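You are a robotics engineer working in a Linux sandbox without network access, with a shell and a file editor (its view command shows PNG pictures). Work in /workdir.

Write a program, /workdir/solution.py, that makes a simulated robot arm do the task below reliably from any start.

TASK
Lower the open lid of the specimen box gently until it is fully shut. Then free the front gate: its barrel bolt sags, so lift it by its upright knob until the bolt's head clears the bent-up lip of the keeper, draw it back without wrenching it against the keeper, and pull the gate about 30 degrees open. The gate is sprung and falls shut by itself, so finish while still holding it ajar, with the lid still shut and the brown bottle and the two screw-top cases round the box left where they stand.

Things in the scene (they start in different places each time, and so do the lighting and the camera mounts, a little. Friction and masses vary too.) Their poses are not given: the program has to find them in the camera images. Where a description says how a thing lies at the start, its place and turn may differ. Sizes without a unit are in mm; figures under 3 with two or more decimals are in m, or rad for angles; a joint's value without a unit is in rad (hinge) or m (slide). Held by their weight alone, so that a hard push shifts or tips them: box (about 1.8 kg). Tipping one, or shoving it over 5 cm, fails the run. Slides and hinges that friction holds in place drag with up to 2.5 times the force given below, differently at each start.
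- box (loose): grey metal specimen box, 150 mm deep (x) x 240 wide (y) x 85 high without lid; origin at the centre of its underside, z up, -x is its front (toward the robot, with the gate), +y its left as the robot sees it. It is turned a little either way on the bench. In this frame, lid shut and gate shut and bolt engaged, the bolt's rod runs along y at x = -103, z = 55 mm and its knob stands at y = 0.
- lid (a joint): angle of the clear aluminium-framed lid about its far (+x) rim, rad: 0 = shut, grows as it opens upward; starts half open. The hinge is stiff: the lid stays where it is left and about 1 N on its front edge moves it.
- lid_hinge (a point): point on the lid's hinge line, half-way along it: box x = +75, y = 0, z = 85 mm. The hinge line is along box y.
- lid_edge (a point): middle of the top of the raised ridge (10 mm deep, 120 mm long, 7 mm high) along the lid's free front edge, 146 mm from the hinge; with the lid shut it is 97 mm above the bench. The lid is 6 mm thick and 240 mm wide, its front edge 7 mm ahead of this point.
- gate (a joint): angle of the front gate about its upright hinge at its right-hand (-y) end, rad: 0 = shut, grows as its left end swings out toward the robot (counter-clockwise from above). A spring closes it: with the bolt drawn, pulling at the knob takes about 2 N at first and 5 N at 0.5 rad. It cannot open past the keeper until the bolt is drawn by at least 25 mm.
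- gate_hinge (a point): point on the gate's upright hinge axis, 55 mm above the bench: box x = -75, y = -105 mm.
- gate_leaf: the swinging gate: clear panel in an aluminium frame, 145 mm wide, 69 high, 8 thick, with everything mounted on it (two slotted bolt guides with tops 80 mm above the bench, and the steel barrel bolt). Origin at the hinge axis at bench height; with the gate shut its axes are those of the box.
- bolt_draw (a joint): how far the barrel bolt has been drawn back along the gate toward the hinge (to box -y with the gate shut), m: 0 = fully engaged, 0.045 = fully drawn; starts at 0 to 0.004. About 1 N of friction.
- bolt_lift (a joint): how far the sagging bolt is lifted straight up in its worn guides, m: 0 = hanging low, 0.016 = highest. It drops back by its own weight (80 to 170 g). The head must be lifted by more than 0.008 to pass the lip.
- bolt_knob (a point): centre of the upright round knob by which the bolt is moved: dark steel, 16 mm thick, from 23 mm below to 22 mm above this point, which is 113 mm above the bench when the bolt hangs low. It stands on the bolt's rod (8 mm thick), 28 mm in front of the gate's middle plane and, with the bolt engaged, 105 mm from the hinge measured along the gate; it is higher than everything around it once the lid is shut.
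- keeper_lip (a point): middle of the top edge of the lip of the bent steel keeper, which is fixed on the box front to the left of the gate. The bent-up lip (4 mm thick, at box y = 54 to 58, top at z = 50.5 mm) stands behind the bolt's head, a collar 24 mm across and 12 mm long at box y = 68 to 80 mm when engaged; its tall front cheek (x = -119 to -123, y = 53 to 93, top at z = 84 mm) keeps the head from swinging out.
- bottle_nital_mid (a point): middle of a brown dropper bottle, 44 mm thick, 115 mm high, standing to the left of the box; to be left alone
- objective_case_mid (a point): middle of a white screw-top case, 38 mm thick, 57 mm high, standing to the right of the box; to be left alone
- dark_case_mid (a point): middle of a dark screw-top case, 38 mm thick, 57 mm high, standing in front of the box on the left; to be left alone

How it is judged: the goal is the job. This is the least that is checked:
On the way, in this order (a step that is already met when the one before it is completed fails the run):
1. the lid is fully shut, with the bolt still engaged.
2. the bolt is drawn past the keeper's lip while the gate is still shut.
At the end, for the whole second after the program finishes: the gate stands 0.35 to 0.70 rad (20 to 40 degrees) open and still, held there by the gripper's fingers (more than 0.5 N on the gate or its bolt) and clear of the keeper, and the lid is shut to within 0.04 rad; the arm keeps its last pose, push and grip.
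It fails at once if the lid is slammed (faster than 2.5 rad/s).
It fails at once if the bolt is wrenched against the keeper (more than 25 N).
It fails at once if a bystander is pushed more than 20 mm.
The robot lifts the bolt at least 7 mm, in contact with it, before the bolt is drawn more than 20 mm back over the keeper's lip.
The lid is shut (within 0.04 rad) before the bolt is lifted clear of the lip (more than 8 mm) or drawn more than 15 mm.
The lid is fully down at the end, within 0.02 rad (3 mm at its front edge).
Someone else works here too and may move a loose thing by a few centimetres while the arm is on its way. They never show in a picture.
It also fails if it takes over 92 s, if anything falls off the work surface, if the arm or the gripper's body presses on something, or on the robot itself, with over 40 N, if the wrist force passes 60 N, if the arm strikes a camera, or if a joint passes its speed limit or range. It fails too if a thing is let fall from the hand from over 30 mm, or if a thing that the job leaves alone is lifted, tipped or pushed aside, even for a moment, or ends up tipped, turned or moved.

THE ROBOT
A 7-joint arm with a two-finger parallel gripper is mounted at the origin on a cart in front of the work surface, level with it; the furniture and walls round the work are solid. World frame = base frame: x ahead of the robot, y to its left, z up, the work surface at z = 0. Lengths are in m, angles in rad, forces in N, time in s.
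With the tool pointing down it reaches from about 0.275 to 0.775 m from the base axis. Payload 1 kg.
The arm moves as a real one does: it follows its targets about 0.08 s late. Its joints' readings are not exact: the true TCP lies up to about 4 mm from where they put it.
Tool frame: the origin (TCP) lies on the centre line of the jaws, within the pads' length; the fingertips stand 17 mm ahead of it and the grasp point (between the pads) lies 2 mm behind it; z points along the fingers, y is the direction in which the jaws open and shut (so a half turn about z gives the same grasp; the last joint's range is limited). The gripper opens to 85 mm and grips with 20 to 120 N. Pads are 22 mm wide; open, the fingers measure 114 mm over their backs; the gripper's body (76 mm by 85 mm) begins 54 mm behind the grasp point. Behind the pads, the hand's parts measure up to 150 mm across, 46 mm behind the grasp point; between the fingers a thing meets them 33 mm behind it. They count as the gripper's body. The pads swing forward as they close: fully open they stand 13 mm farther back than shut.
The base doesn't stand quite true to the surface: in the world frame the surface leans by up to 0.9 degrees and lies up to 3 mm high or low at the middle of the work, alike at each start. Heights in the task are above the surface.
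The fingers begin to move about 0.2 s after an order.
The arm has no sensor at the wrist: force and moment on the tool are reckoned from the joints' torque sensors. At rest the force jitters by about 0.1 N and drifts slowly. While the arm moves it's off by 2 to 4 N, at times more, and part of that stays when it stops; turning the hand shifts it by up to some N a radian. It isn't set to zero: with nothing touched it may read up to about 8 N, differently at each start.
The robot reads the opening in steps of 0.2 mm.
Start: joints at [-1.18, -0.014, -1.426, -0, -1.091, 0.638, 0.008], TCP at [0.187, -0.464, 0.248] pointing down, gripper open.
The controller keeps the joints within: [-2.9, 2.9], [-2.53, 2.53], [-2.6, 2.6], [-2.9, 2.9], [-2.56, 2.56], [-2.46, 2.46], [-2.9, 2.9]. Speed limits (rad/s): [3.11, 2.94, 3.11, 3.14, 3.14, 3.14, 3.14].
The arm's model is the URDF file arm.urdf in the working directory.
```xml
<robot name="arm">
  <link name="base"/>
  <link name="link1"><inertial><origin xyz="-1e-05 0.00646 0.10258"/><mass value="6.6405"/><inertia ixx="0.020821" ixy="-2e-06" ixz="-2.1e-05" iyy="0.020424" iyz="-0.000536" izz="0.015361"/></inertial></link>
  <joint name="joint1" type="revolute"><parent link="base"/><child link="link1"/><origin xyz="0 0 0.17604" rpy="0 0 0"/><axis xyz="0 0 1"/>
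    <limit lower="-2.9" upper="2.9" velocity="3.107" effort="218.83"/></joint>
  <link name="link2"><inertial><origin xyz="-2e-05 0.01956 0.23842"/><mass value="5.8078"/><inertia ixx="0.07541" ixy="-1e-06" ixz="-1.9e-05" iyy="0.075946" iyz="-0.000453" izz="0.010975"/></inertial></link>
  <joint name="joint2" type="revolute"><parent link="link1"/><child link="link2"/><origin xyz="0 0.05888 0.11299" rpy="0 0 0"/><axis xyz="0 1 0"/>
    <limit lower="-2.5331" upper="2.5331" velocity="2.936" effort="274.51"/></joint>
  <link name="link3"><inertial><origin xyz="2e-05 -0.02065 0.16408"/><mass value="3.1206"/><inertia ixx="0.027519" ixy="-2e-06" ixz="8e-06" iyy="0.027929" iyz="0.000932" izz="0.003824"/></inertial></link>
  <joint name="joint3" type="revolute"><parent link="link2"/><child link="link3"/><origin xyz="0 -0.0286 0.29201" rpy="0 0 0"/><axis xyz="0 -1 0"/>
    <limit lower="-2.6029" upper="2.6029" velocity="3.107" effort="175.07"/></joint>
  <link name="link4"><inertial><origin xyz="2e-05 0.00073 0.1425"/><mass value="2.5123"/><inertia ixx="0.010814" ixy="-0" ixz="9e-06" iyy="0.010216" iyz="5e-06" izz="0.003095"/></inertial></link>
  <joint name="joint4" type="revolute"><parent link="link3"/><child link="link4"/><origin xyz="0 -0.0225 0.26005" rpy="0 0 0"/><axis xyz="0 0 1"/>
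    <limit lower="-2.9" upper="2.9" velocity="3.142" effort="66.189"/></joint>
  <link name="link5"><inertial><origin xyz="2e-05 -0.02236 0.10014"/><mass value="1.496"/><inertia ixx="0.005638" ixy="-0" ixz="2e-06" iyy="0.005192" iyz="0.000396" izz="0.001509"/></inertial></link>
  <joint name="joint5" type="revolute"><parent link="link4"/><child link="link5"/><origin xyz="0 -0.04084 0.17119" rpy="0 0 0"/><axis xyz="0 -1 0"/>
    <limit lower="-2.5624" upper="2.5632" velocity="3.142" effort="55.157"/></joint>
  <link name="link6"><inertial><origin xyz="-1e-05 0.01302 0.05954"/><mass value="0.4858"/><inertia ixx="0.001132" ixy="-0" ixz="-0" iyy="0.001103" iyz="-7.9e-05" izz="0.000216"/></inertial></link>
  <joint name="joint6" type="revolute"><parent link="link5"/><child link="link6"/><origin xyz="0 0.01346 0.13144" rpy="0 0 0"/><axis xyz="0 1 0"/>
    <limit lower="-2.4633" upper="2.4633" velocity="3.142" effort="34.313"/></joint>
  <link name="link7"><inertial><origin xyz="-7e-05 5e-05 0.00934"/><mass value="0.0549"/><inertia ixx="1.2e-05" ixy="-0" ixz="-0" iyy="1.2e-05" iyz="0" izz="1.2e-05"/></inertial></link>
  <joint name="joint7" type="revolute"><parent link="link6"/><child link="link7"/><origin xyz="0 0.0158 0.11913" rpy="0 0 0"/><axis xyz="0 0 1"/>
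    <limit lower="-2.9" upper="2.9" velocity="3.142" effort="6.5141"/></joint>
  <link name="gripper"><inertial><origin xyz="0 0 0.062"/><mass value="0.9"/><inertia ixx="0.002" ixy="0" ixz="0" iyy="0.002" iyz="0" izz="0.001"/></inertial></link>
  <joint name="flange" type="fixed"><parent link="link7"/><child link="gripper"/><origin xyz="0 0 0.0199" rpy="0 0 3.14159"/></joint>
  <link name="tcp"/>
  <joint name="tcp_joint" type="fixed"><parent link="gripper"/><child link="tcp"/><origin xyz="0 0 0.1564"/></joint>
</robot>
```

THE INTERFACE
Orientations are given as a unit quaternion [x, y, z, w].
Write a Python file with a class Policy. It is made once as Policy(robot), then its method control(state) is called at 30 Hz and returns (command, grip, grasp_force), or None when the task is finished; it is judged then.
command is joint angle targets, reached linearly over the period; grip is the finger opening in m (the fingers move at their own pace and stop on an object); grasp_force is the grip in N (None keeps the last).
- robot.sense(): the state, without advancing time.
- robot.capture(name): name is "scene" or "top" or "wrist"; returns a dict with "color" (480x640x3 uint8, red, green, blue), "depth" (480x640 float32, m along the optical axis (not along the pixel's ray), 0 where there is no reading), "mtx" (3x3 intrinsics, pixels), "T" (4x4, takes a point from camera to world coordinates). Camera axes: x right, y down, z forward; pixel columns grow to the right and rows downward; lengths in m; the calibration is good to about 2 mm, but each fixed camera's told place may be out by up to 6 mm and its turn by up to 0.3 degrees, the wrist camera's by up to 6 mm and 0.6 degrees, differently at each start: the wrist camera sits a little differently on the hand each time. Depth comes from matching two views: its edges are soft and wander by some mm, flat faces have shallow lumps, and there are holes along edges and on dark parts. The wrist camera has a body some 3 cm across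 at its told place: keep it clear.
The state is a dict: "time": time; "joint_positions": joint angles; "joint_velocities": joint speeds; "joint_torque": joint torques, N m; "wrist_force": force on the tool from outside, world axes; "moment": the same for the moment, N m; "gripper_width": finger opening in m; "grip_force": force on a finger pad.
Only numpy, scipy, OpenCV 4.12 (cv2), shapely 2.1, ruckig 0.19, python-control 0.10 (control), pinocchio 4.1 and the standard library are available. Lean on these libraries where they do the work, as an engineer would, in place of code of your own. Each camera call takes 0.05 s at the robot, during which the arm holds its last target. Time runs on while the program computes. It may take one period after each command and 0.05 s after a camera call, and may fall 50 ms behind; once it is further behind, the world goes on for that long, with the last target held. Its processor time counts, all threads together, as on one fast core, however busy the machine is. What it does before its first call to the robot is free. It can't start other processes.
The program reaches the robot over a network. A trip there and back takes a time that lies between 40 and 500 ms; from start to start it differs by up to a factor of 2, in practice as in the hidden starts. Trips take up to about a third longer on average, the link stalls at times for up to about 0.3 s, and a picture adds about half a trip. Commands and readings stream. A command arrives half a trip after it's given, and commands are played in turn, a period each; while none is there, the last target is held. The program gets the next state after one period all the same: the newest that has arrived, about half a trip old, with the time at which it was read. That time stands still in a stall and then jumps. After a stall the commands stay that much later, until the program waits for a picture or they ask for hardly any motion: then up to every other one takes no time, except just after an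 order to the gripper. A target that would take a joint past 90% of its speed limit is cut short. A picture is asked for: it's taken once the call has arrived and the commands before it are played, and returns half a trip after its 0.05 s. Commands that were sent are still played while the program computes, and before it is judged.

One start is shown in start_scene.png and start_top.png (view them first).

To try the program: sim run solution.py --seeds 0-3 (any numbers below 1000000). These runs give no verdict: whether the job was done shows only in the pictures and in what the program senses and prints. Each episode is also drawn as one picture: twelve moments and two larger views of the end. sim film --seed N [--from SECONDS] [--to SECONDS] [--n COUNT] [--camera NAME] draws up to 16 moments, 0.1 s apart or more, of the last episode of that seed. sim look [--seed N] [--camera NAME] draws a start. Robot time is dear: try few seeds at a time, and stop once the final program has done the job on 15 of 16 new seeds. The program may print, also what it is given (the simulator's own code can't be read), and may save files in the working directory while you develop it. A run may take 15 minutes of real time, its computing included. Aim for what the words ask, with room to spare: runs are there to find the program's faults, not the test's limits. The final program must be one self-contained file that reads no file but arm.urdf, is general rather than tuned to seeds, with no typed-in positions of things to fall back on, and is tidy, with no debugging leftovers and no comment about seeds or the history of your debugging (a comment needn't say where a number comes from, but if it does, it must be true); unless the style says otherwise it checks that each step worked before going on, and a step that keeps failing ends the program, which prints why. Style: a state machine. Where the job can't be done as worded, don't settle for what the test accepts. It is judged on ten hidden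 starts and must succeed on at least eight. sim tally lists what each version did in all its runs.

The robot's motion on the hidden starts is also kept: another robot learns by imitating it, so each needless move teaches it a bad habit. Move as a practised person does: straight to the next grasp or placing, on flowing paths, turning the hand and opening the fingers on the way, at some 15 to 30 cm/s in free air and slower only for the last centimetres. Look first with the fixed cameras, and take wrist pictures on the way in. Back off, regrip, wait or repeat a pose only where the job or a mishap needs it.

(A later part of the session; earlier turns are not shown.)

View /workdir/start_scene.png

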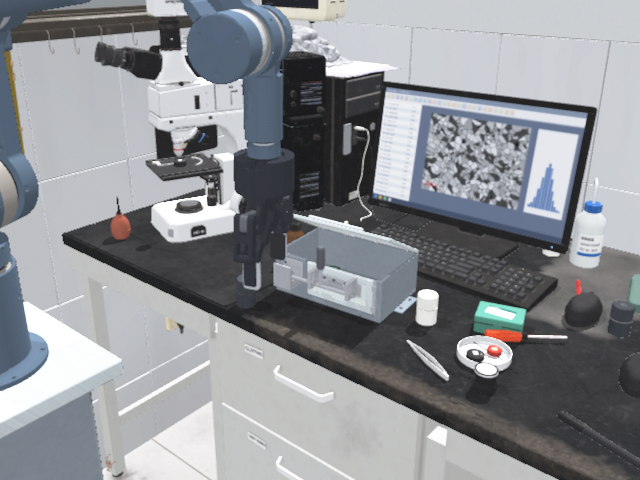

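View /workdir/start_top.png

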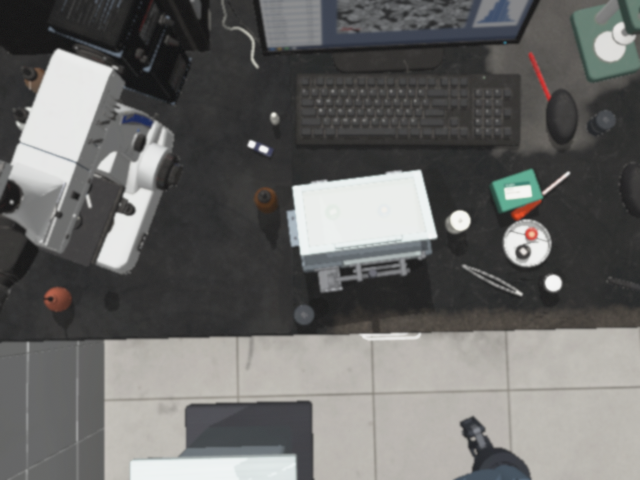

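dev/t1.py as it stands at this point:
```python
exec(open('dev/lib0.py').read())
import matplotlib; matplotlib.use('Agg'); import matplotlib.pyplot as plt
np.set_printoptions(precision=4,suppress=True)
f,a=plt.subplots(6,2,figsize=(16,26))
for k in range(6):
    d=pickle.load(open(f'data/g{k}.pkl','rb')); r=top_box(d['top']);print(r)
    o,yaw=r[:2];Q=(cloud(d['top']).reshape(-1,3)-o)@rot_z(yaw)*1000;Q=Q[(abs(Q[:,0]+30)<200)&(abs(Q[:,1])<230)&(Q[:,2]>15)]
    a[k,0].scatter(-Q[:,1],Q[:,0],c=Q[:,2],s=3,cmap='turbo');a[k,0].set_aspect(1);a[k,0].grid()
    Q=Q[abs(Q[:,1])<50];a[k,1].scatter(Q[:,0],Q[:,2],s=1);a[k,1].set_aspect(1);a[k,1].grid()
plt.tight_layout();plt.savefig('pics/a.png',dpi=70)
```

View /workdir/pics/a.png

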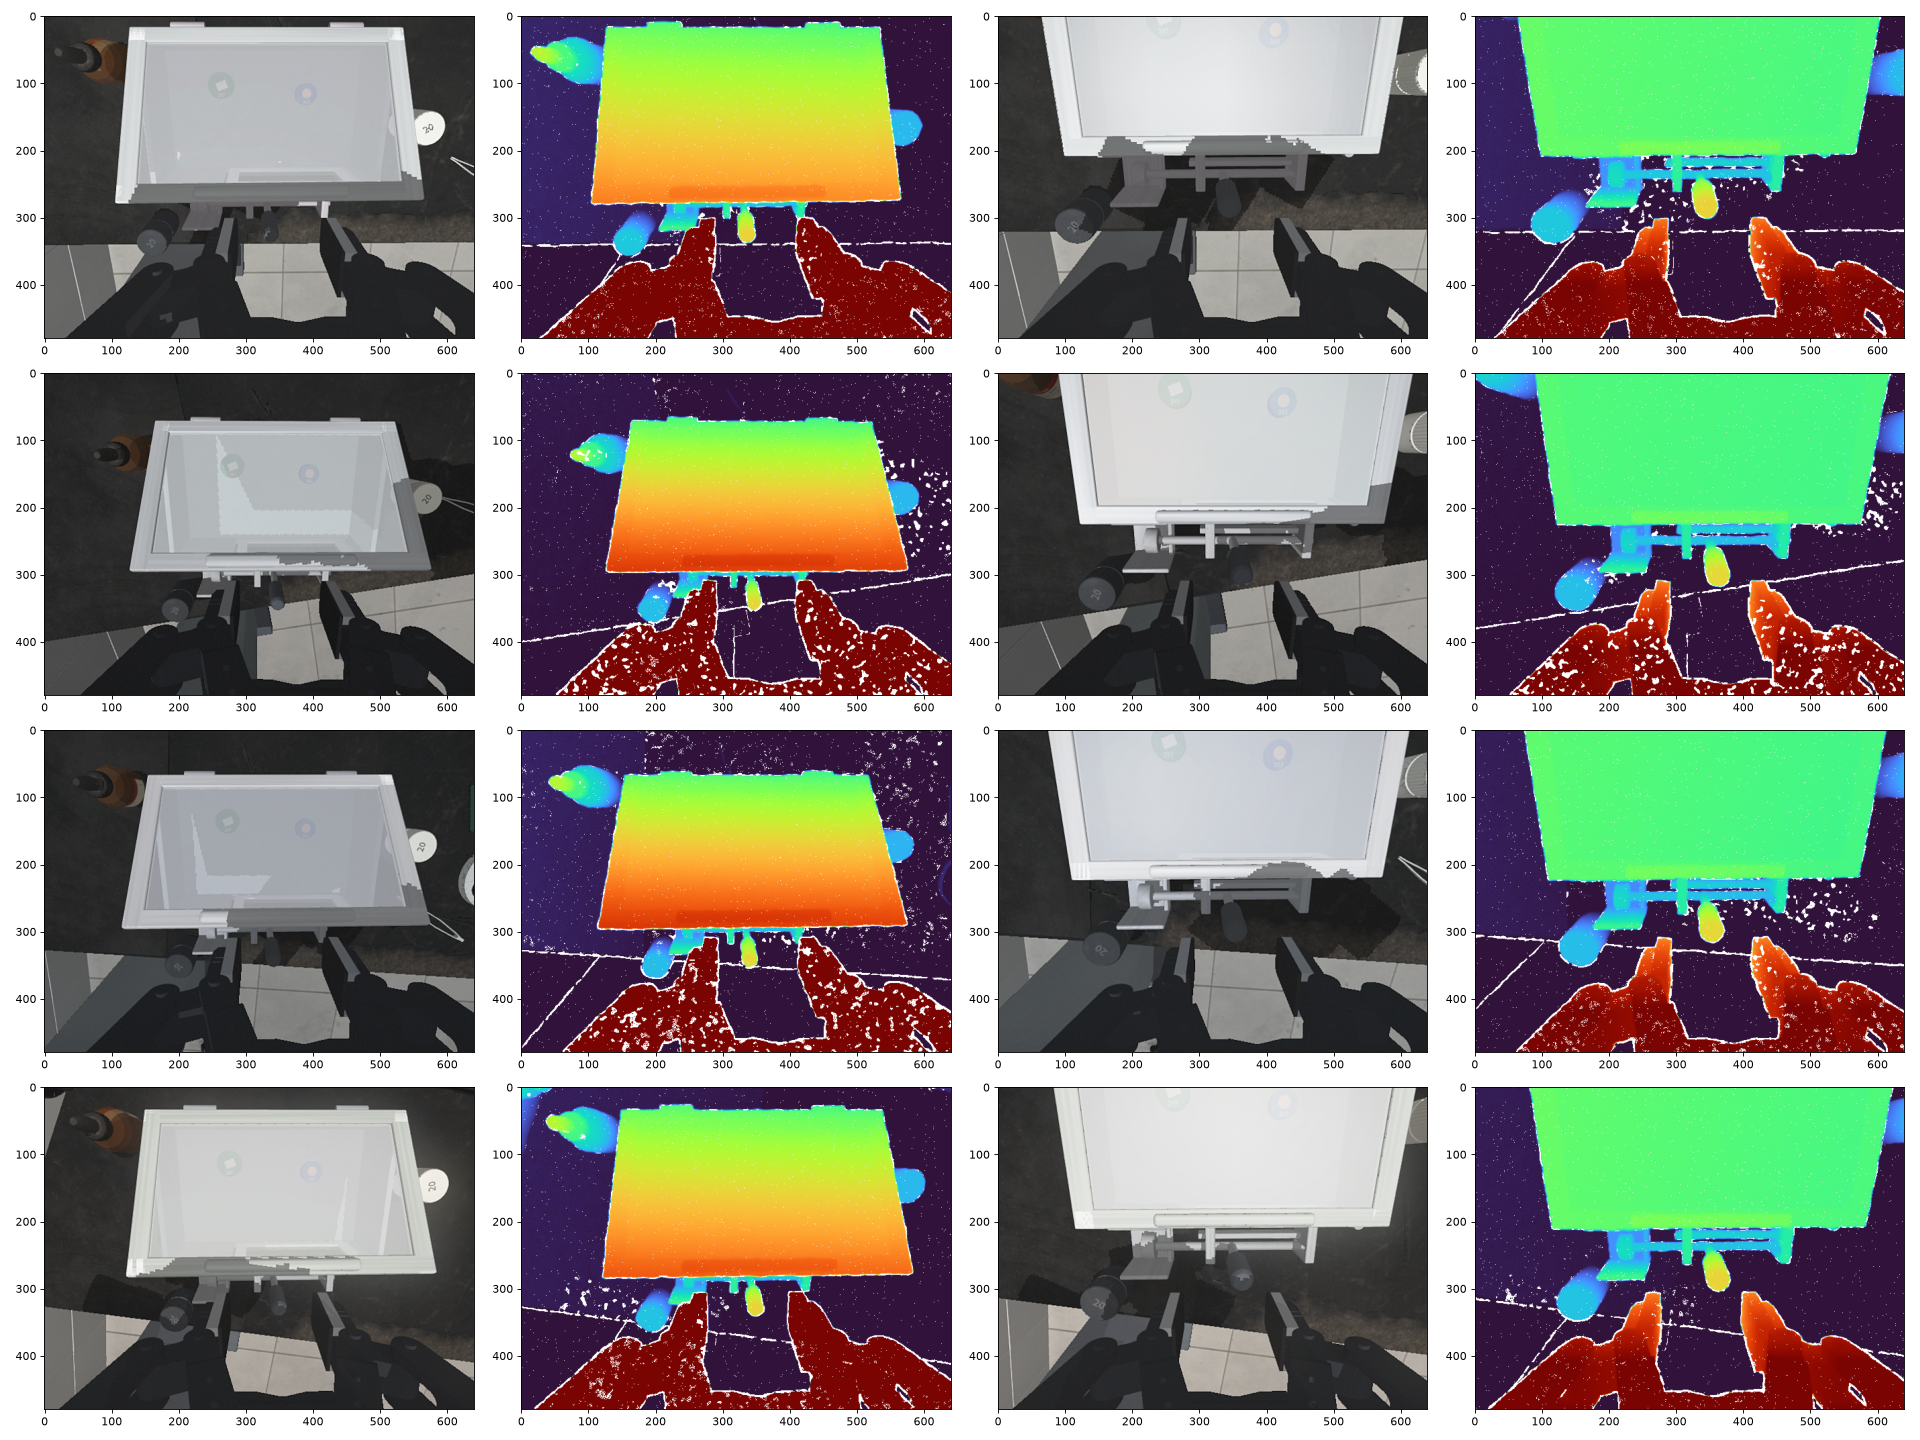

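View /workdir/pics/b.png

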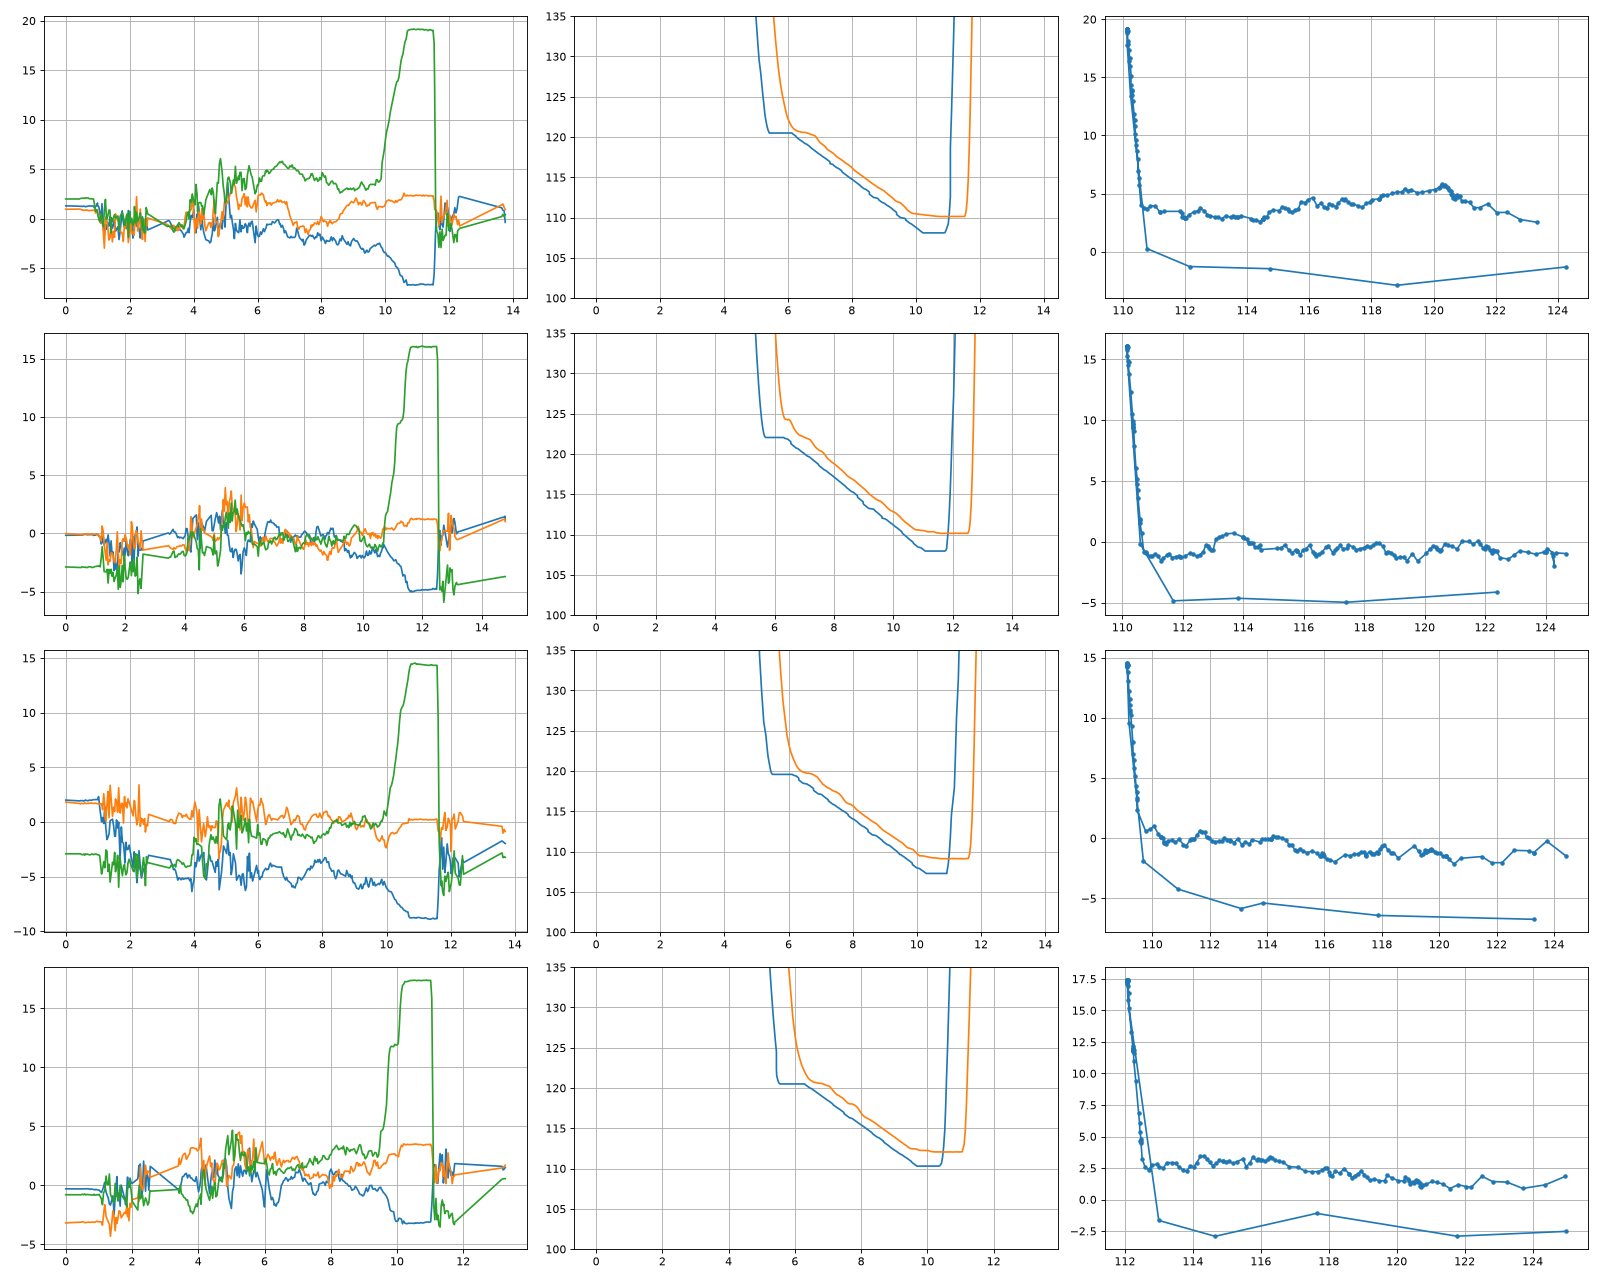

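```bash
cd /workdir; cat > dev/t3.py <<'E'
exec(open('dev/lib0.py').read())
import glob,matplotlib; matplotlib.use('Agg'); import matplotlib.pyplot as plt
np.set_printoptions(precision=2,suppress=True)
A=Arm();g=pickle.load(open('data/g0.pkl','rb'));X=np.linalg.inv(A.fk(g['st']['joint_positions']))@g['wrist']['T']
f,a=plt.subplots(4,5,figsize=(25,18))
for k,fn in enumerate(sorted(glob.glob('data/p*'))):
    log,pics=pickle.load(open(fn,'rb'))
    for j in (1,2):
        c=pics[j];T=c['T']@np.linalg.inv(X)
        print(fn,(T[:3,3]-A.fk(c['q'])[:3,3])*1e3,(T[:3,3]-A.fk(c['st']['joint_positions'])[:3,3])*1e3,c['st']['gripper_width'])
    c=dict(pics[2]);c['T']=X;Q=cloud(c).reshape(-1,3)*1e3;Q=Q[(abs(Q[:,0])<30)&(abs(Q[:,1])<45)&(Q[:,2]<30)&(Q[:,2]>-30)]
    a[k,0].scatter(Q[:,1],Q[:,0],c=Q[:,2],s=1,cmap='turbo');a[k,1].scatter(Q[:,0],Q[:,2],c=Q[:,1],s=1,cmap='turbo')
    o,yaw,*_=top_box(pics[0])
    for j in (1,2):
        Q=(cloud(pics[j]).reshape(-1,3)-o)@rot_z(yaw)*1e3;K=Q[(abs(Q[:,0]+103)<18)&(abs(Q[:,1])<18)&(Q[:,2]>85)&(Q[:,2]<145)]
        a[k,1+j].scatter(K[:,1],K[:,0],c=K[:,2],s=4,cmap='turbo')
    K=Q[(Q[:,0]>-125)&(abs(Q[:,1])<40)&(Q[:,2]>70)&(Q[:,2]<145)];a[k,4].scatter(K[:,0],K[:,2],s=1)
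for x in a.flat: x.set_aspect(1);x.grid()
f.tight_layout();f.savefig('pics/a.png',dpi=80)
E
python dev/t3.py
```

View /workdir/pics/a.png

```text
data/p5683.pkl [-0.82 -0.24 -0.13] [-0.33 -0.09 -0.08] 0.04498
data/p5683.pkl [-0.56  0.21  0.55] [-0.11  0.28 -0.1 ] 0.04498
data/p5699.pkl [-0.63 -0.18 -0.14] [-0.23 -0.15  0.04] 0.04498
data/p5699.pkl [-0.57  0.21  0.52] [ 0.    0.15 -0.18] 0.04498
data/p5721.pkl [-0.77 -0.04  0.03] [-0.3   0.    0.01] 0.04498
data/p5721.pkl [-0.6   0.26  0.37] [ 0.15  0.33 -0.08] 0.04498
data/p5989.pkl [-1.  -0.3 -0. ] [-0.44 -0.1  -0.04] 0.04498
data/p5989.pkl [-0.67  0.1   0.47] [-0.06  0.28 -0.09] 0.04498
```

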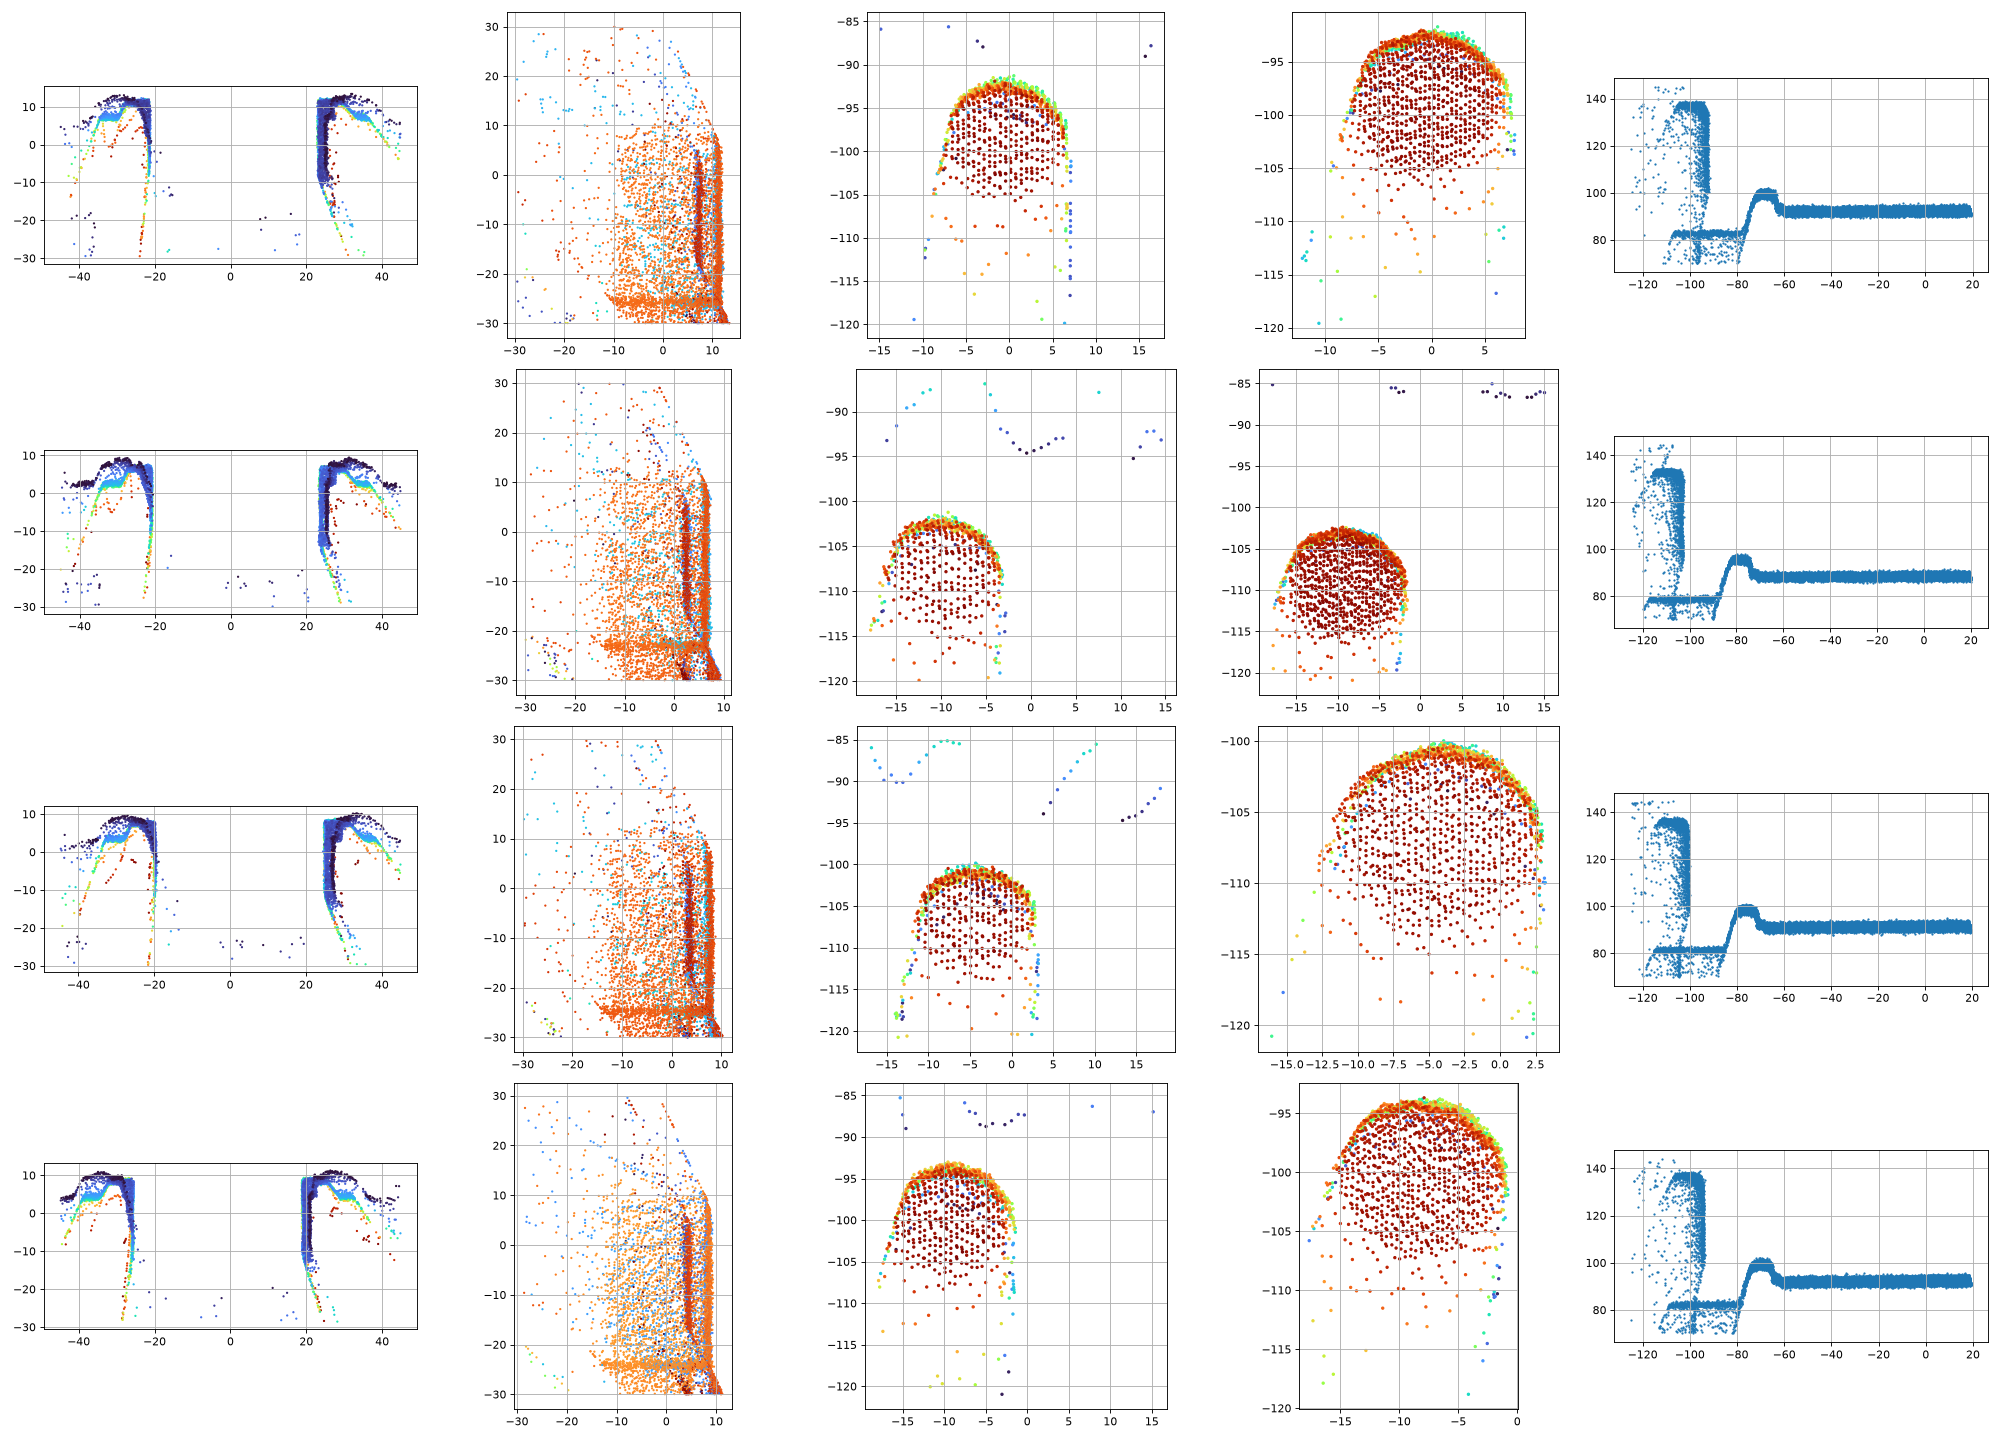

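```bash
cd /workdir; cat > solution.py <<'E'
"""Shut the specimen box's lid, free its barrel bolt and hold the gate ajar.

A state machine drives the job:

    SURVEY -> APPROACH -> SHUT_LID -> CHECK_LID -> GRIP -> LIFT -> DRAW -> SWING -> CONFIRM

Every state checks its own result. A failed check leads through RECOVER back to
APPROACH; a state that keeps failing ends the program with the reason printed.

The hand points down throughout, with its jaws along the bolt and its camera over
the lid. A hand pose is [x, y, z, yaw] of the TCP. Units are m, rad, N and s.
"""
from collections import Counter
from dataclasses import dataclass, replace
from enum import Enum, auto

import cv2
import numpy as np
import pinocchio as pin
import ruckig
from scipy.interpolate import PchipInterpolator
from scipy.ndimage import gaussian_filter1d
from scipy.optimize import least_squares
from scipy.stats import siegelslopes

PERIOD = 1 / 30
MAX_TRIES = 3

# The box, in its own frame.
LID_HINGE = np.array([0.075, 0.0, 0.085])
LID_LENGTH, LID_WIDTH, LID_THICKNESS = 0.153, 0.240, 0.006
RIDGE_REACH, RIDGE_RISE = 0.146, 0.012    # top of the ridge, from the hinge
GATE_HINGE = np.array([-0.075, -0.105, 0.0])
KNOB_OFFSET = 0.028                       # in front of the gate's middle plane
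KNOB_X = GATE_HINGE[0] - KNOB_OFFSET
KNOB_RADIUS, KNOB_TOP = 0.008, 0.135

# The hand.
OPENING = 0.045        # both tips fit on the lid's ridge, and the knob passes between them
TIP_AHEAD = 0.014      # fingertips ahead of the TCP at that opening
PAD_LENGTH, PAD_WIDTH = 0.038, 0.022
GRIP_FORCE = 40.0

# The job.
LOOK_CLEARANCE = 0.045  # fingertips over the box's highest part for the first wrist picture
PRESS_STEP = 0.0015     # aim this far below the shut lid to seat it
SEATED_FORCE = 4.5
LID_SHUT = 0.012
GRIP_HEIGHT = 0.106     # fingertips over the bench when taking the knob
BOLT_LIFT, BOLT_LIFT_CLEAR = 0.012, 0.009
BOLT_DRAW, BOLT_DRAW_CLEAR = 0.037, 0.029
GATE_AJAR, GATE_TOLERANCE = np.radians(30), np.radians(6)
SNAG_FORCE = 14.0

TRAVEL_SPEED, NEAR_SPEED, LID_SPEED, BOLT_SPEED, SEAT_SPEED = 0.28, 0.15, 0.10, 0.04, 0.012
ACCELERATION, JERK = 0.7, 5.0
TURN_RADIUS = 0.1       # path length that one radian of yaw counts for


class StepFailed(Exception):
    """A step did not have the result it should."""


def require(condition, reason):
    if not condition:
        raise StepFailed(reason)


def rot_z(angle):
    return pin.rpy.rpyToMatrix(0.0, 0.0, angle)


# ---------------------------------------------------------------- the box

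@dataclass(frozen=True)
class Box:
    """Pose of the box in the world, and the angle of its lid."""
    origin: np.ndarray
    axes: np.ndarray
    lid: float

    @property
    def yaw(self):
        return np.arctan2(self.axes[1, 0], self.axes[0, 0])

    def to_local(self, points):
        return (points - self.origin) @ self.axes

    def hand_pose(self, tips, turn=0.0):
        """Hand pose that puts the fingertips at a point of the box frame."""
        return np.r_[self.origin + self.axes @ tips + [0, 0, TIP_AHEAD], self.yaw + turn]

    def tips(self, pose):
        """Where a hand pose puts the fingertips in the box frame."""
        return self.to_local(pose[:3] - [0, 0, TIP_AHEAD])


def ridge_point(lid_angle):
    """Middle of the top of the lid's ridge, in the box frame."""
    cos, sin = np.cos(lid_angle), np.sin(lid_angle)
    return LID_HINGE + [RIDGE_RISE * sin - RIDGE_REACH * cos, 0, RIDGE_RISE * cos + RIDGE_REACH * sin]


def gate_angle(knob):
    """Angle of the gate with the knob at [x, y] of the box frame."""
    x, y = knob[:2] - GATE_HINGE[:2]
    return np.arctan2(-x, y) - np.arcsin(KNOB_OFFSET / np.hypot(x, y))


# ---------------------------------------------------------------- vision

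def point_cloud(picture, stride=1):
    """World point of each pixel, NaN where the depth has a hole."""
    depth = picture["depth"][::stride, ::stride]
    depth = np.where(depth > 0, depth, np.nan)
    rows, cols = np.indices(depth.shape) * stride
    mtx, pose = picture["mtx"], picture["T"]
    rays = np.stack([(cols - mtx[0, 2]) / mtx[0, 0], (rows - mtx[1, 2]) / mtx[1, 1],
                     np.ones(depth.shape)], axis=-1)
    return (rays * depth[..., None]) @ pose[:3, :3].T + pose[:3, 3]


def fit_plane(points, tolerances):
    """Plane through the bulk of the points, as (centre, upward normal, share of inliers)."""
    points = points[::max(1, len(points) // 4000)]
    inliers = np.ones(len(points), bool)
    for tolerance in tolerances:
        if inliers.sum() < 30:
            return centre, normal, 0.0
        centre = points[inliers].mean(axis=0)
        normal = np.linalg.eigh(np.cov(points[inliers].T))[1][:, 0]
        normal = normal * np.sign(normal[2])
        inliers = np.abs((points - centre) @ normal) < tolerance
    return centre, normal, inliers.mean()


def find_bench(cloud):
    """A point of the work surface and its normal."""
    points = cloud[np.abs(cloud[..., 2]) < 0.02]
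    require(len(points) > 500, "the bench is not in view")
    return fit_plane(points, (0.012, 0.007, 0.004, 0.003, 0.003))[:2]


def patches(mask, min_pixels):
    """The solid connected parts of a mask, largest first."""
    solid = cv2.morphologyEx(mask.astype(np.uint8), cv2.MORPH_CLOSE, np.ones((3, 3)))
    solid = cv2.morphologyEx(solid, cv2.MORPH_OPEN, np.ones((5, 5)))
    _, labels, stats, _ = cv2.connectedComponentsWithStats(solid)
    areas = stats[1:, cv2.CC_STAT_AREA]
    return (mask & (labels == i + 1) for i in np.argsort(-areas) if areas[i] >= min_pixels)


def lid_axes(normal, yaw):
    """Axes in the lid's plane (towards the hinge, along it) and its normal, as columns."""
    along = np.cross(normal, [np.cos(yaw), np.sin(yaw), 0.0])
    along /= np.linalg.norm(along)
    return np.column_stack([np.cross(along, normal), along, normal])


def front_edge(flat):
    """Slope and intercept of the lid's front edge, from its points in the lid's plane."""
    strips = np.floor(flat[:, 1] / 0.008)
    marks = np.array([flat[strips == s][np.argmin(flat[strips == s, 0])] for s in np.unique(strips)])
    # The ridge and the fingers hide parts of the edge: keep the line that most marks
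    # lie on and fewest lie in front of.
    first, second = np.nonzero(marks[None, :, 1] - marks[:, None, 1] > 0.1)
    require(len(first) > 0, "too little of the lid's front edge is in view")
    slopes = (marks[second, 0] - marks[first, 0]) / (marks[second, 1] - marks[first, 1])
    behind = marks[:, 0] - marks[first, :1] - slopes[:, None] * (marks[:, 1] - marks[first, 1:2])
    on_line = np.abs(behind) < 0.002
    best = on_line[np.argmax(on_line.sum(axis=1) - 5 * (behind < -0.002).sum(axis=1))]
    return np.polyfit(marks[best, 1], marks[best, 0], 1)


def box_from_lid(points, centre, normal, up, camera):
    """Box pose from the points of the lid's top face, or None if they aren't lid-sized."""
    yaw = 0.0
    for _ in range(2):
        axes = lid_axes(normal, yaw)
        slope, edge = front_edge((points - centre) @ axes)
        hinge_line = axes[:, 1] + slope * axes[:, 0]
        yaw = np.arctan2(-hinge_line[0], hinge_line[1])
    front = centre + edge * axes[:, 0]
    axes = lid_axes(normal, yaw)
    flat = (points - front) @ axes
    right, left = np.percentile(flat[:, 1], [0.2, 99.8])
    if not (0.7 < (left - right) / LID_WIDTH < 1.08 and 0.5 < flat[:, 0].max() / LID_LENGTH < 1.15):
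        return None

    middle = (left + right) / 2
    if left - right < 0.96 * LID_WIDTH:  # the picture cuts off the side farther from the camera
        camera_is_left = (camera - front) @ axes[:, 1] > middle
        middle = left - LID_WIDTH / 2 if camera_is_left else right + LID_WIDTH / 2
    hinge = front + axes @ [LID_LENGTH, middle, -LID_THICKNESS]
    box_axes = lid_axes(up, yaw)
    lid = np.arctan2(normal @ box_axes[:, 0], normal @ up)
    return Box(hinge - box_axes @ LID_HINGE, box_axes, lid)


def find_box(cloud, bench, camera, tolerance):
    """Find the box by its lid: a flat patch of the lid's size whose hinge is at the rim's height."""
    bench_point, up = bench
    height = (cloud - bench_point) @ up
    for patch in patches((height > 0.08) & (height < 0.25), 2000):
        centre, normal, share = fit_plane(cloud[patch], (0.02, 0.01, 0.006, tolerance, tolerance))
        if share < 0.5:
            continue
        for face in patches(patch & (np.abs((cloud - centre) @ normal) < tolerance), 2000):
            box = box_from_lid(cloud[face], centre, normal, up, camera)
            if box and abs((box.origin - bench_point) @ up) < 0.012 and box.lid > -0.05:
                return box
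    raise StepFailed("the box is not in view")


def find_knob(cloud, box):
    """[x, y] of the knob's axis in the box frame, from a circle fitted to its side."""
    points = box.to_local(cloud[np.isfinite(cloud[..., 2])])
    x, y, z = points.T
    side = points[(z > 0.104) & (z < KNOB_TOP - 0.004) & (x < -0.087) & (x > -0.17) & (np.abs(y) < 0.07), :2]
    require(len(side) > 20, "the knob is not in view")
    fit = least_squares(lambda axis: np.linalg.norm(side - axis, axis=1) - KNOB_RADIUS,
                        np.median(side, axis=0) - [KNOB_RADIUS, 0], loss="cauchy", f_scale=0.0007)
    require(np.median(np.abs(fit.fun)) < 0.002, "what stands before the lid is not the knob")
    return fit.x


def camera_offset(points, opening):
    """Error of the wrist camera's told place, from where it sees the pads (tool frame)."""
    x, y, z = points.T
    pads = (np.abs(x) < 0.02) & (np.abs(np.abs(y) - opening / 2) < 0.014)
    shank = pads & (z > -0.014) & (z < 0.002)
    require(shank.sum() > 200, "the fingers are not in view")
    flank = np.median(x[shank & (x > np.percentile(x[shank], 95) - 0.0015)])

    # The camera sits towards -y, so it sees the face and the heel of the +y pad.
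    pad = pads & (y > 0) & (x > flank - 0.017) & (x < flank - 0.007)
    require((pad & shank).sum() > 30, "the finger pad is not in view")
    face = np.median(y[pad & shank])
    counts, edges = np.histogram(z[pad & (np.abs(y - face) < 0.003)], bins=80, range=(-0.034, -0.014))
    heel = edges[np.argmax(gaussian_filter1d(counts.astype(float), 2))] + (edges[1] - edges[0]) / 2
    return np.array([flank - PAD_WIDTH / 2, face - opening / 2, heel - (TIP_AHEAD - PAD_LENGTH)])


def is_hand(points, opening):
    """Which points (tool frame) lie on the hand itself."""
    x, y, z = np.moveaxis(points, -1, 0)
    fingers = (z < TIP_AHEAD + 0.004) & (np.abs(x) < 0.015) & (np.abs(y) > opening / 2 - 0.003)
    return (z < -0.022) | (fingers & (np.abs(y) < 0.06))


# ---------------------------------------------------------------- motion

class Arm:
    """Kinematics of the arm with the hand pointing down."""

    def __init__(self):
        self.model = pin.buildModelFromUrdf("arm.urdf")
        self.data = self.model.createData()
        self.tcp = self.model.getFrameId("tcp")

    def tool(self, joints):
        pin.framesForwardKinematics(self.model, self.data, joints)
        return self.data.oMf[self.tcp].copy()

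    def pose(self, joints):
        tool = self.tool(joints)
        return np.r_[tool.translation, np.arctan2(tool.rotation[1, 0], tool.rotation[0, 0])]

    def solve(self, pose, joints):
        """Joint angles for a hand pose, as near as can be to the given ones."""
        rotation = rot_z(pose[3]) @ np.diag([1.0, -1.0, -1.0])
        for _ in range(3):
            tool = self.tool(joints)
            error = np.r_[pose[:3] - tool.translation, pin.log3(rotation @ tool.rotation.T)]
            jacobian = pin.computeFrameJacobian(self.model, self.data, joints, self.tcp,
                                                pin.LOCAL_WORLD_ALIGNED)
            joints = joints + jacobian.T @ np.linalg.solve(jacobian @ jacobian.T + 1e-4 * np.eye(6), error)
        return np.clip(joints, self.model.lowerPositionLimit + 0.05, self.model.upperPositionLimit - 0.05)


def speed_profile(sections):
    """Distance at each period for jerk-limited travel through (end, top speed, end speed) sections."""
    plan = ruckig.InputParameter(1)
    plan.max_acceleration, plan.max_jerk = [ACCELERATION], [JERK]
    distances, time = [], PERIOD
    for end, top_speed, end_speed in sections:
        plan.target_position, plan.target_velocity, plan.max_velocity = [end], [end_speed], [top_speed]
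        trajectory = ruckig.Trajectory(1)
        ruckig.Ruckig(1).calculate(plan, trajectory)
        while time < trajectory.duration:
            distances.append(trajectory.at_time(time)[0][0])
            time += PERIOD
        time -= trajectory.duration
        plan.current_position, plan.current_velocity = [end], [end_speed]
    return np.r_[distances, sections[-1][0]]


def smooth_path(waypoints, speed, creep=0.0):
    """Hand poses, one a period, from rest to rest; the last `creep` metres go at SEAT_SPEED."""
    waypoints = np.array(waypoints)
    steps = np.linalg.norm(np.diff(waypoints, axis=0) * [1, 1, 1, TURN_RADIUS], axis=1)
    knots = np.r_[0.0, np.cumsum(np.maximum(steps, 1e-6))]
    sections = [(knots[-1], speed, 0.0)]
    if creep:
        sections = [(knots[-1] - creep, speed, SEAT_SPEED), (knots[-1], SEAT_SPEED, 0.0)]
    return PchipInterpolator(knots, waypoints)(speed_profile(sections))


# ---------------------------------------------------------------- the state machine

class State(Enum):
    SURVEY = auto()
    APPROACH = auto()
    SHUT_LID = auto()
    CHECK_LID = auto()
    GRIP = auto()
    LIFT = auto()
    DRAW = auto()
    SWING = auto()
    CONFIRM = auto()
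    RECOVER = auto()
    DONE = auto()


class Policy:
    """Each state is a generator: it yields one hand pose a period and returns the next state."""

    def __init__(self, robot):
        self.robot = robot
        self.arm = Arm()
        self.handlers = {
            State.SURVEY: self.survey, State.APPROACH: self.approach, State.SHUT_LID: self.shut_lid,
            State.CHECK_LID: self.check_lid, State.GRIP: self.grip, State.LIFT: self.lift,
            State.DRAW: self.draw, State.SWING: self.swing, State.CONFIRM: self.confirm,
            State.RECOVER: self.recover,
        }
        self.failures = Counter()
        self.machine = self.run()
        self.reading = self.joints = self.target = None
        self.opening = OPENING
        self.box = self.bench = self.knob = None
        self.mount_error = np.zeros(3)
        self.rest_force = np.zeros(3)
        self.bolt_path = []  # hand poses since the knob was taken

    def control(self, state):
        self.reading = state
        if self.joints is None:
            self.joints = np.array(state["joint_positions"])
            self.target = self.arm.pose(self.joints)
        pose = next(self.machine, None)
        if pose is None:
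            return None
        self.target = pose
        self.joints = self.arm.solve(pose, self.joints)
        return self.joints, self.opening, GRIP_FORCE

    def run(self):
        state = State.SURVEY
        while state is not State.DONE:
            try:
                state = yield from self.handlers[state]()
            except StepFailed as failure:
                self.failures[state] += 1
                print(f"{self.reading['time']:.1f} s: {state.name} failed: {failure}")
                if self.failures[state] >= MAX_TRIES:
                    print(f"Giving up: {state.name} failed {MAX_TRIES} times, last because {failure}.")
                    return
                state = State.RECOVER if self.box else State.SURVEY

    # -- sensing

    def measured_pose(self):
        return self.arm.pose(self.reading["joint_positions"])

    def measured_tips(self):
        return self.box.tips(self.measured_pose())

    def extra_force(self):
        return self.reading["wrist_force"] - self.rest_force

    def holds_knob(self):
        return abs(self.reading["gripper_width"] - 2 * KNOB_RADIUS) < 0.004 and self.reading["grip_force"] > 10

    def look(self, calibrate=False):
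        """Wrist camera's cloud without the hand, corrected for the mount, and the camera's place."""
        picture = self.robot.capture("wrist")
        self.reading = self.robot.sense()
        tool = self.arm.tool(self.reading["joint_positions"])
        opening = self.reading["gripper_width"]
        if calibrate:
            points = (point_cloud(picture).reshape(-1, 3) - tool.translation) @ tool.rotation
            self.mount_error = camera_offset(points, opening)
        cloud = point_cloud(picture, stride=2) - tool.rotation @ self.mount_error
        cloud[is_hand((cloud - tool.translation) @ tool.rotation, opening)] = np.nan
        return cloud, picture["T"][:3, 3]

    # -- moving

    def move(self, waypoints, speed, creep=0.0, check=None):
        """Go through the waypoints, calling `check` every period."""
        for pose in smooth_path([self.target, *waypoints], speed, creep):
            if check:
                check()
            yield pose

    def wait_for(self, condition, reason, timeout=2.0, check=None):
        """Hold the target until the readings, which lag the commands, meet the condition."""
        for _ in range(round(timeout / PERIOD)):
            if check:
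                check()
            if condition():
                return
            yield self.target
        raise StepFailed(reason)

    def check_free(self):
        force = np.linalg.norm(self.extra_force())
        require(force < SNAG_FORCE, f"the hand met {force:.0f} N of resistance")

    def check_bolt(self):
        self.bolt_path.append(self.target)
        require(self.holds_knob(), "the knob slipped from the fingers")
        self.check_free()

    # -- states

    def survey(self):
        """Find the box with the top camera."""
        picture = self.robot.capture("top")
        cloud = point_cloud(picture)
        self.box = find_box(cloud, find_bench(cloud[::4, ::4]), picture["T"][:3, 3], tolerance=0.005)
        yield self.target
        return State.APPROACH

    def approach(self):
        """Go over the lid's edge and find the box again, now in relation to the fingers."""
        tips = ridge_point(self.box.lid)
        wider_view = 0.05 * self.failures[State.APPROACH]
        tips[2] = max(tips[2], KNOB_TOP) + LOOK_CLEARANCE + wider_view
        yield from self.move([self.box.hand_pose(tips)], TRAVEL_SPEED)
        cloud, camera = self.look(calibrate=True)
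        self.bench = find_bench(cloud)
        self.box = find_box(cloud, self.bench, camera, tolerance=0.003)
        self.rest_force = self.reading["wrist_force"]
        return State.SHUT_LID

    def shut_lid(self):
        """Lead the lid down by its ridge and press until the rim pushes back."""
        box = self.box
        angles = np.linspace(max(box.lid, 0.0) + 0.08, 0.0, 12)
        arc = [box.hand_pose(ridge_point(angle)) for angle in angles]
        down = np.array([0.0, 0.0, -PRESS_STEP, 0.0])
        lowering = []  # force readings while only the hinge resists

        def watch():
            if self.measured_tips()[2] > ridge_point(0.03)[2]:
                self.check_free()
                lowering.append(self.extra_force()[2])

        def seated():
            return self.extra_force()[2] - np.median(lowering[-15:]) > SEATED_FORCE

        def seated_or_there():
            return seated() or self.measured_pose()[2] < self.target[2] + 0.0003

        yield from self.move([*arc, arc[-1] + down], LID_SPEED, creep=0.005, check=watch)
        for _ in range(4):
            yield from self.wait_for(seated_or_there, "the hand stopped short of the rim", check=watch)
            if seated():
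                return State.CHECK_LID
            yield from self.move([self.target + down], SEAT_SPEED)
        raise StepFailed("the fingers never felt the lid seat")

    def check_lid(self):
        """Come off the lid towards the knob; see that the lid stays shut, and where the knob is."""
        ridge = ridge_point(0.0)
        yield from self.move([self.box.hand_pose(ridge + [0, 0, 0.004]),
                              self.box.hand_pose([ridge[0] - 0.008, 0, GRIP_HEIGHT])], NEAR_SPEED)
        cloud, camera = self.look()
        self.box = find_box(cloud, self.bench, camera, tolerance=0.003)
        require(self.box.lid < LID_SHUT, f"the lid still stands {self.box.lid:.3f} rad open")
        self.knob = find_knob(cloud, self.box)
        require(abs(self.knob[0] - KNOB_X) < 0.008, "the knob is not where a shut gate has it")
        self.rest_force = self.reading["wrist_force"]
        return State.GRIP

    def grip(self):
        """Slide the open fingers round the knob and close them."""
        tips = self.box.tips(self.target)
        if abs(tips[1] - self.knob[1]) > OPENING / 2 - KNOB_RADIUS - 0.005:
            yield from self.move([self.box.hand_pose([ridge_point(0.0)[0], self.knob[1], GRIP_HEIGHT])],
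                                 NEAR_SPEED)
        # A little towards the hinge: the bolt gives way in that direction, the box would in the other.
        grasp = self.box.hand_pose([self.knob[0], self.knob[1] - 0.001, GRIP_HEIGHT])
        path = smooth_path([self.target, grasp], NEAR_SPEED)
        for step, pose in enumerate(path):
            self.check_free()
            if (len(path) - step) * PERIOD < 0.2:  # the fingers take that long to start
                self.opening = 0.0
            yield pose
        yield from self.wait_for(self.holds_knob, "the fingers did not close on the knob", timeout=3.0)
        self.bolt_path = [self.target]
        return State.LIFT

    def lift(self):
        """Raise the bolt until its head clears the keeper's lip."""
        lifted = self.box.tips(self.target) + [0, 0, BOLT_LIFT]
        yield from self.move([self.box.hand_pose(lifted)], BOLT_SPEED, check=self.check_bolt)
        yield from self.wait_for(lambda: self.measured_tips()[2] > GRIP_HEIGHT + BOLT_LIFT_CLEAR,
                                 "the bolt did not rise", check=self.check_bolt)
        return State.DRAW

    def draw(self):
        """Draw the raised bolt along the shut gate, out of the keeper."""
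        drawn = self.box.tips(self.target)
        drawn[1] = -BOLT_DRAW
        yield from self.move([self.box.hand_pose(drawn)], BOLT_SPEED, check=self.check_bolt)
        yield from self.wait_for(lambda: self.measured_tips()[1] < -BOLT_DRAW_CLEAR,
                                 "the bolt did not come out of the keeper", check=self.check_bolt)
        return State.SWING

    def swing(self):
        """Carry the knob round the gate's hinge, turning the hand with the gate."""
        lever = self.box.tips(self.target) - GATE_HINGE
        arc = [self.box.hand_pose(GATE_HINGE + rot_z(angle) @ lever, turn=angle)
               for angle in np.linspace(0.0, GATE_AJAR, 10)[1:]]
        yield from self.move(arc, LID_SPEED, check=self.check_bolt)
        return State.CONFIRM

    def confirm(self):
        """See that the gate stands ajar in the fingers and the lid is still shut."""
        cloud, camera = self.look()
        self.check_bolt()
        box = find_box(cloud, self.bench, camera, tolerance=0.003)
        gate = gate_angle(box.tips(self.measured_pose()))
        require(abs(gate - GATE_AJAR) < GATE_TOLERANCE, f"the gate stands at {np.degrees(gate):.0f} degrees")
        print(f"Done: the lid is shut and the gate is held {np.degrees(gate):.0f} degrees open.")
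        yield self.target
        return State.DONE

    def recover(self):
        """Take gate and bolt back the way they came, let go, and rise clear of the knob."""
        if self.bolt_path:
            yield from self.move(self.bolt_path[::-1], BOLT_SPEED)
            self.bolt_path = []
        self.opening = OPENING
        yield from self.wait_for(lambda: self.reading["gripper_width"] > OPENING - 0.003,
                                 "the fingers did not open")
        rise = max(0.02, KNOB_TOP + 0.02 - self.box.tips(self.target)[2])
        yield from self.move([self.target + [0, 0, rise, 0]], NEAR_SPEED)
        return State.APPROACH
E
cat > dev/t4.py <<'E'
import sys,glob,pickle,time; sys.path.insert(0,'.')
from solution import *
np.set_printoptions(precision=2,suppress=True)
def show(b): return f'{b.origin*1e3} yaw {np.degrees(b.yaw):.2f} lid {b.lid:.4f}'
for fn in sorted(glob.glob('data/g*')):
    c=pickle.load(open(fn,'rb'))['top'];t=time.time();cl=point_cloud(c);print(show(find_box(cl,find_bench(cl[::4,::4]),c['T'][:3,3],.005)),time.time()-t)
class R:
    def capture(s,n): return s.c
    def sense(s): return s.c['st']
for fn in sorted(glob.glob('data/p*')):
    log,pics=pickle.load(open(fn,'rb'));r=R();p=Policy(r);print(fn)
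    for j in (1,2):
        r.c=pics[j];t=time.time();cl,cam=p.look(True)
        be=find_bench(cl)
        if j==1: bench=be
        b=find_box(cl,bench,cam,.003)
        print(' ',p.mount_error*1e3,show(b),'above bench %.1f'%((b.origin-bench[0])@bench[1]*1e3),be[1]*1e3,'knob',find_knob(cl,b)*1e3,'contact %.1f'%(b.hand_pose(ridge_point(0))[2]*1e3),'%.3f'%(time.time()-t))
E
OMP_NUM_THREADS=1 python dev/t4.py
```

```text
[ 574.18 -247.82   -4.21] yaw -0.28 lid 0.5004 0.0846097469329834
[ 601.   -150.76   -2.57] yaw 8.75 lid 0.5787 0.061464548110961914
[ 574.96 -295.93   -4.13] yaw 6.21 lid 0.6975 0.07632279396057129
[ 573.91 -256.69   -2.42] yaw -9.61 lid 0.6983 0.058890581130981445
[ 622.85 -212.78   -5.45] yaw -15.09 lid 0.7040 0.05579233169555664
[ 567.16 -134.11   -6.2 ] yaw -2.44 lid 0.4759 0.05899453163146973
data/p5683.pkl
  [-0.17  1.07 -1.63] [ 571.68 -245.14   -0.93] yaw 0.12 lid 0.4852 above bench -0.8 [ -2.38 -17.07 999.85] knob [-103.54   -2.28] contact 109.9 0.070
  [ 0.05  0.72 -1.63] [ 571.86 -245.2    -1.67] yaw 0.31 lid 0.0056 above bench -1.5 [ -3.83 -17.58 999.84] knob [-104.03   -1.87] contact 109.1 0.057
data/p5699.pkl
  [-4.82  1.64  0.88] [ 566.47 -263.3    -0.89] yaw -10.34 lid 0.6893 above bench -1.2 [ -4.78  -7.73 999.96] knob [-102.64   -3.45] contact 109.9 0.064
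  [-4.64  1.24  1.13] [ 567.34 -263.15   -1.11] yaw -10.05 lid 0.0045 above bench -1.4 [ -7.56  -7.84 999.94] knob [-104.34   -2.79] contact 109.6 0.063
data/p5721.pkl
  [-3.71  2.8  -0.88] [ 570.21 -297.06   -1.55] yaw 5.22 lid 0.6903 above bench -0.1 [ -0.54 -20.11 999.8 ] knob [-103.39   -1.57] contact 109.3 0.066
  [-3.25  2.49 -0.63] [ 571.08 -297.03   -2.23] yaw 5.76 lid 0.0017 above bench -0.8 [ -4.14 -20.73 999.78] knob [-104.43   -0.85] contact 108.6 0.064
data/p5989.pkl
  [-3.13 -3.01 -0.13] [ 604.72 -166.44    0.69] yaw 9.35 lid 0.5718 above bench 0.5 [ -3.26 -14.83 999.88] knob [-102.7   -2.1] contact 111.3 0.062
  [-2.65 -3.37 -0.13] [ 605.04 -166.23   -0.26] yaw 9.43 lid 0.0053 above bench -0.4 [ -2.6  -15.6  999.87] knob [-103.92   -1.8 ] contact 110.3 0.064
```

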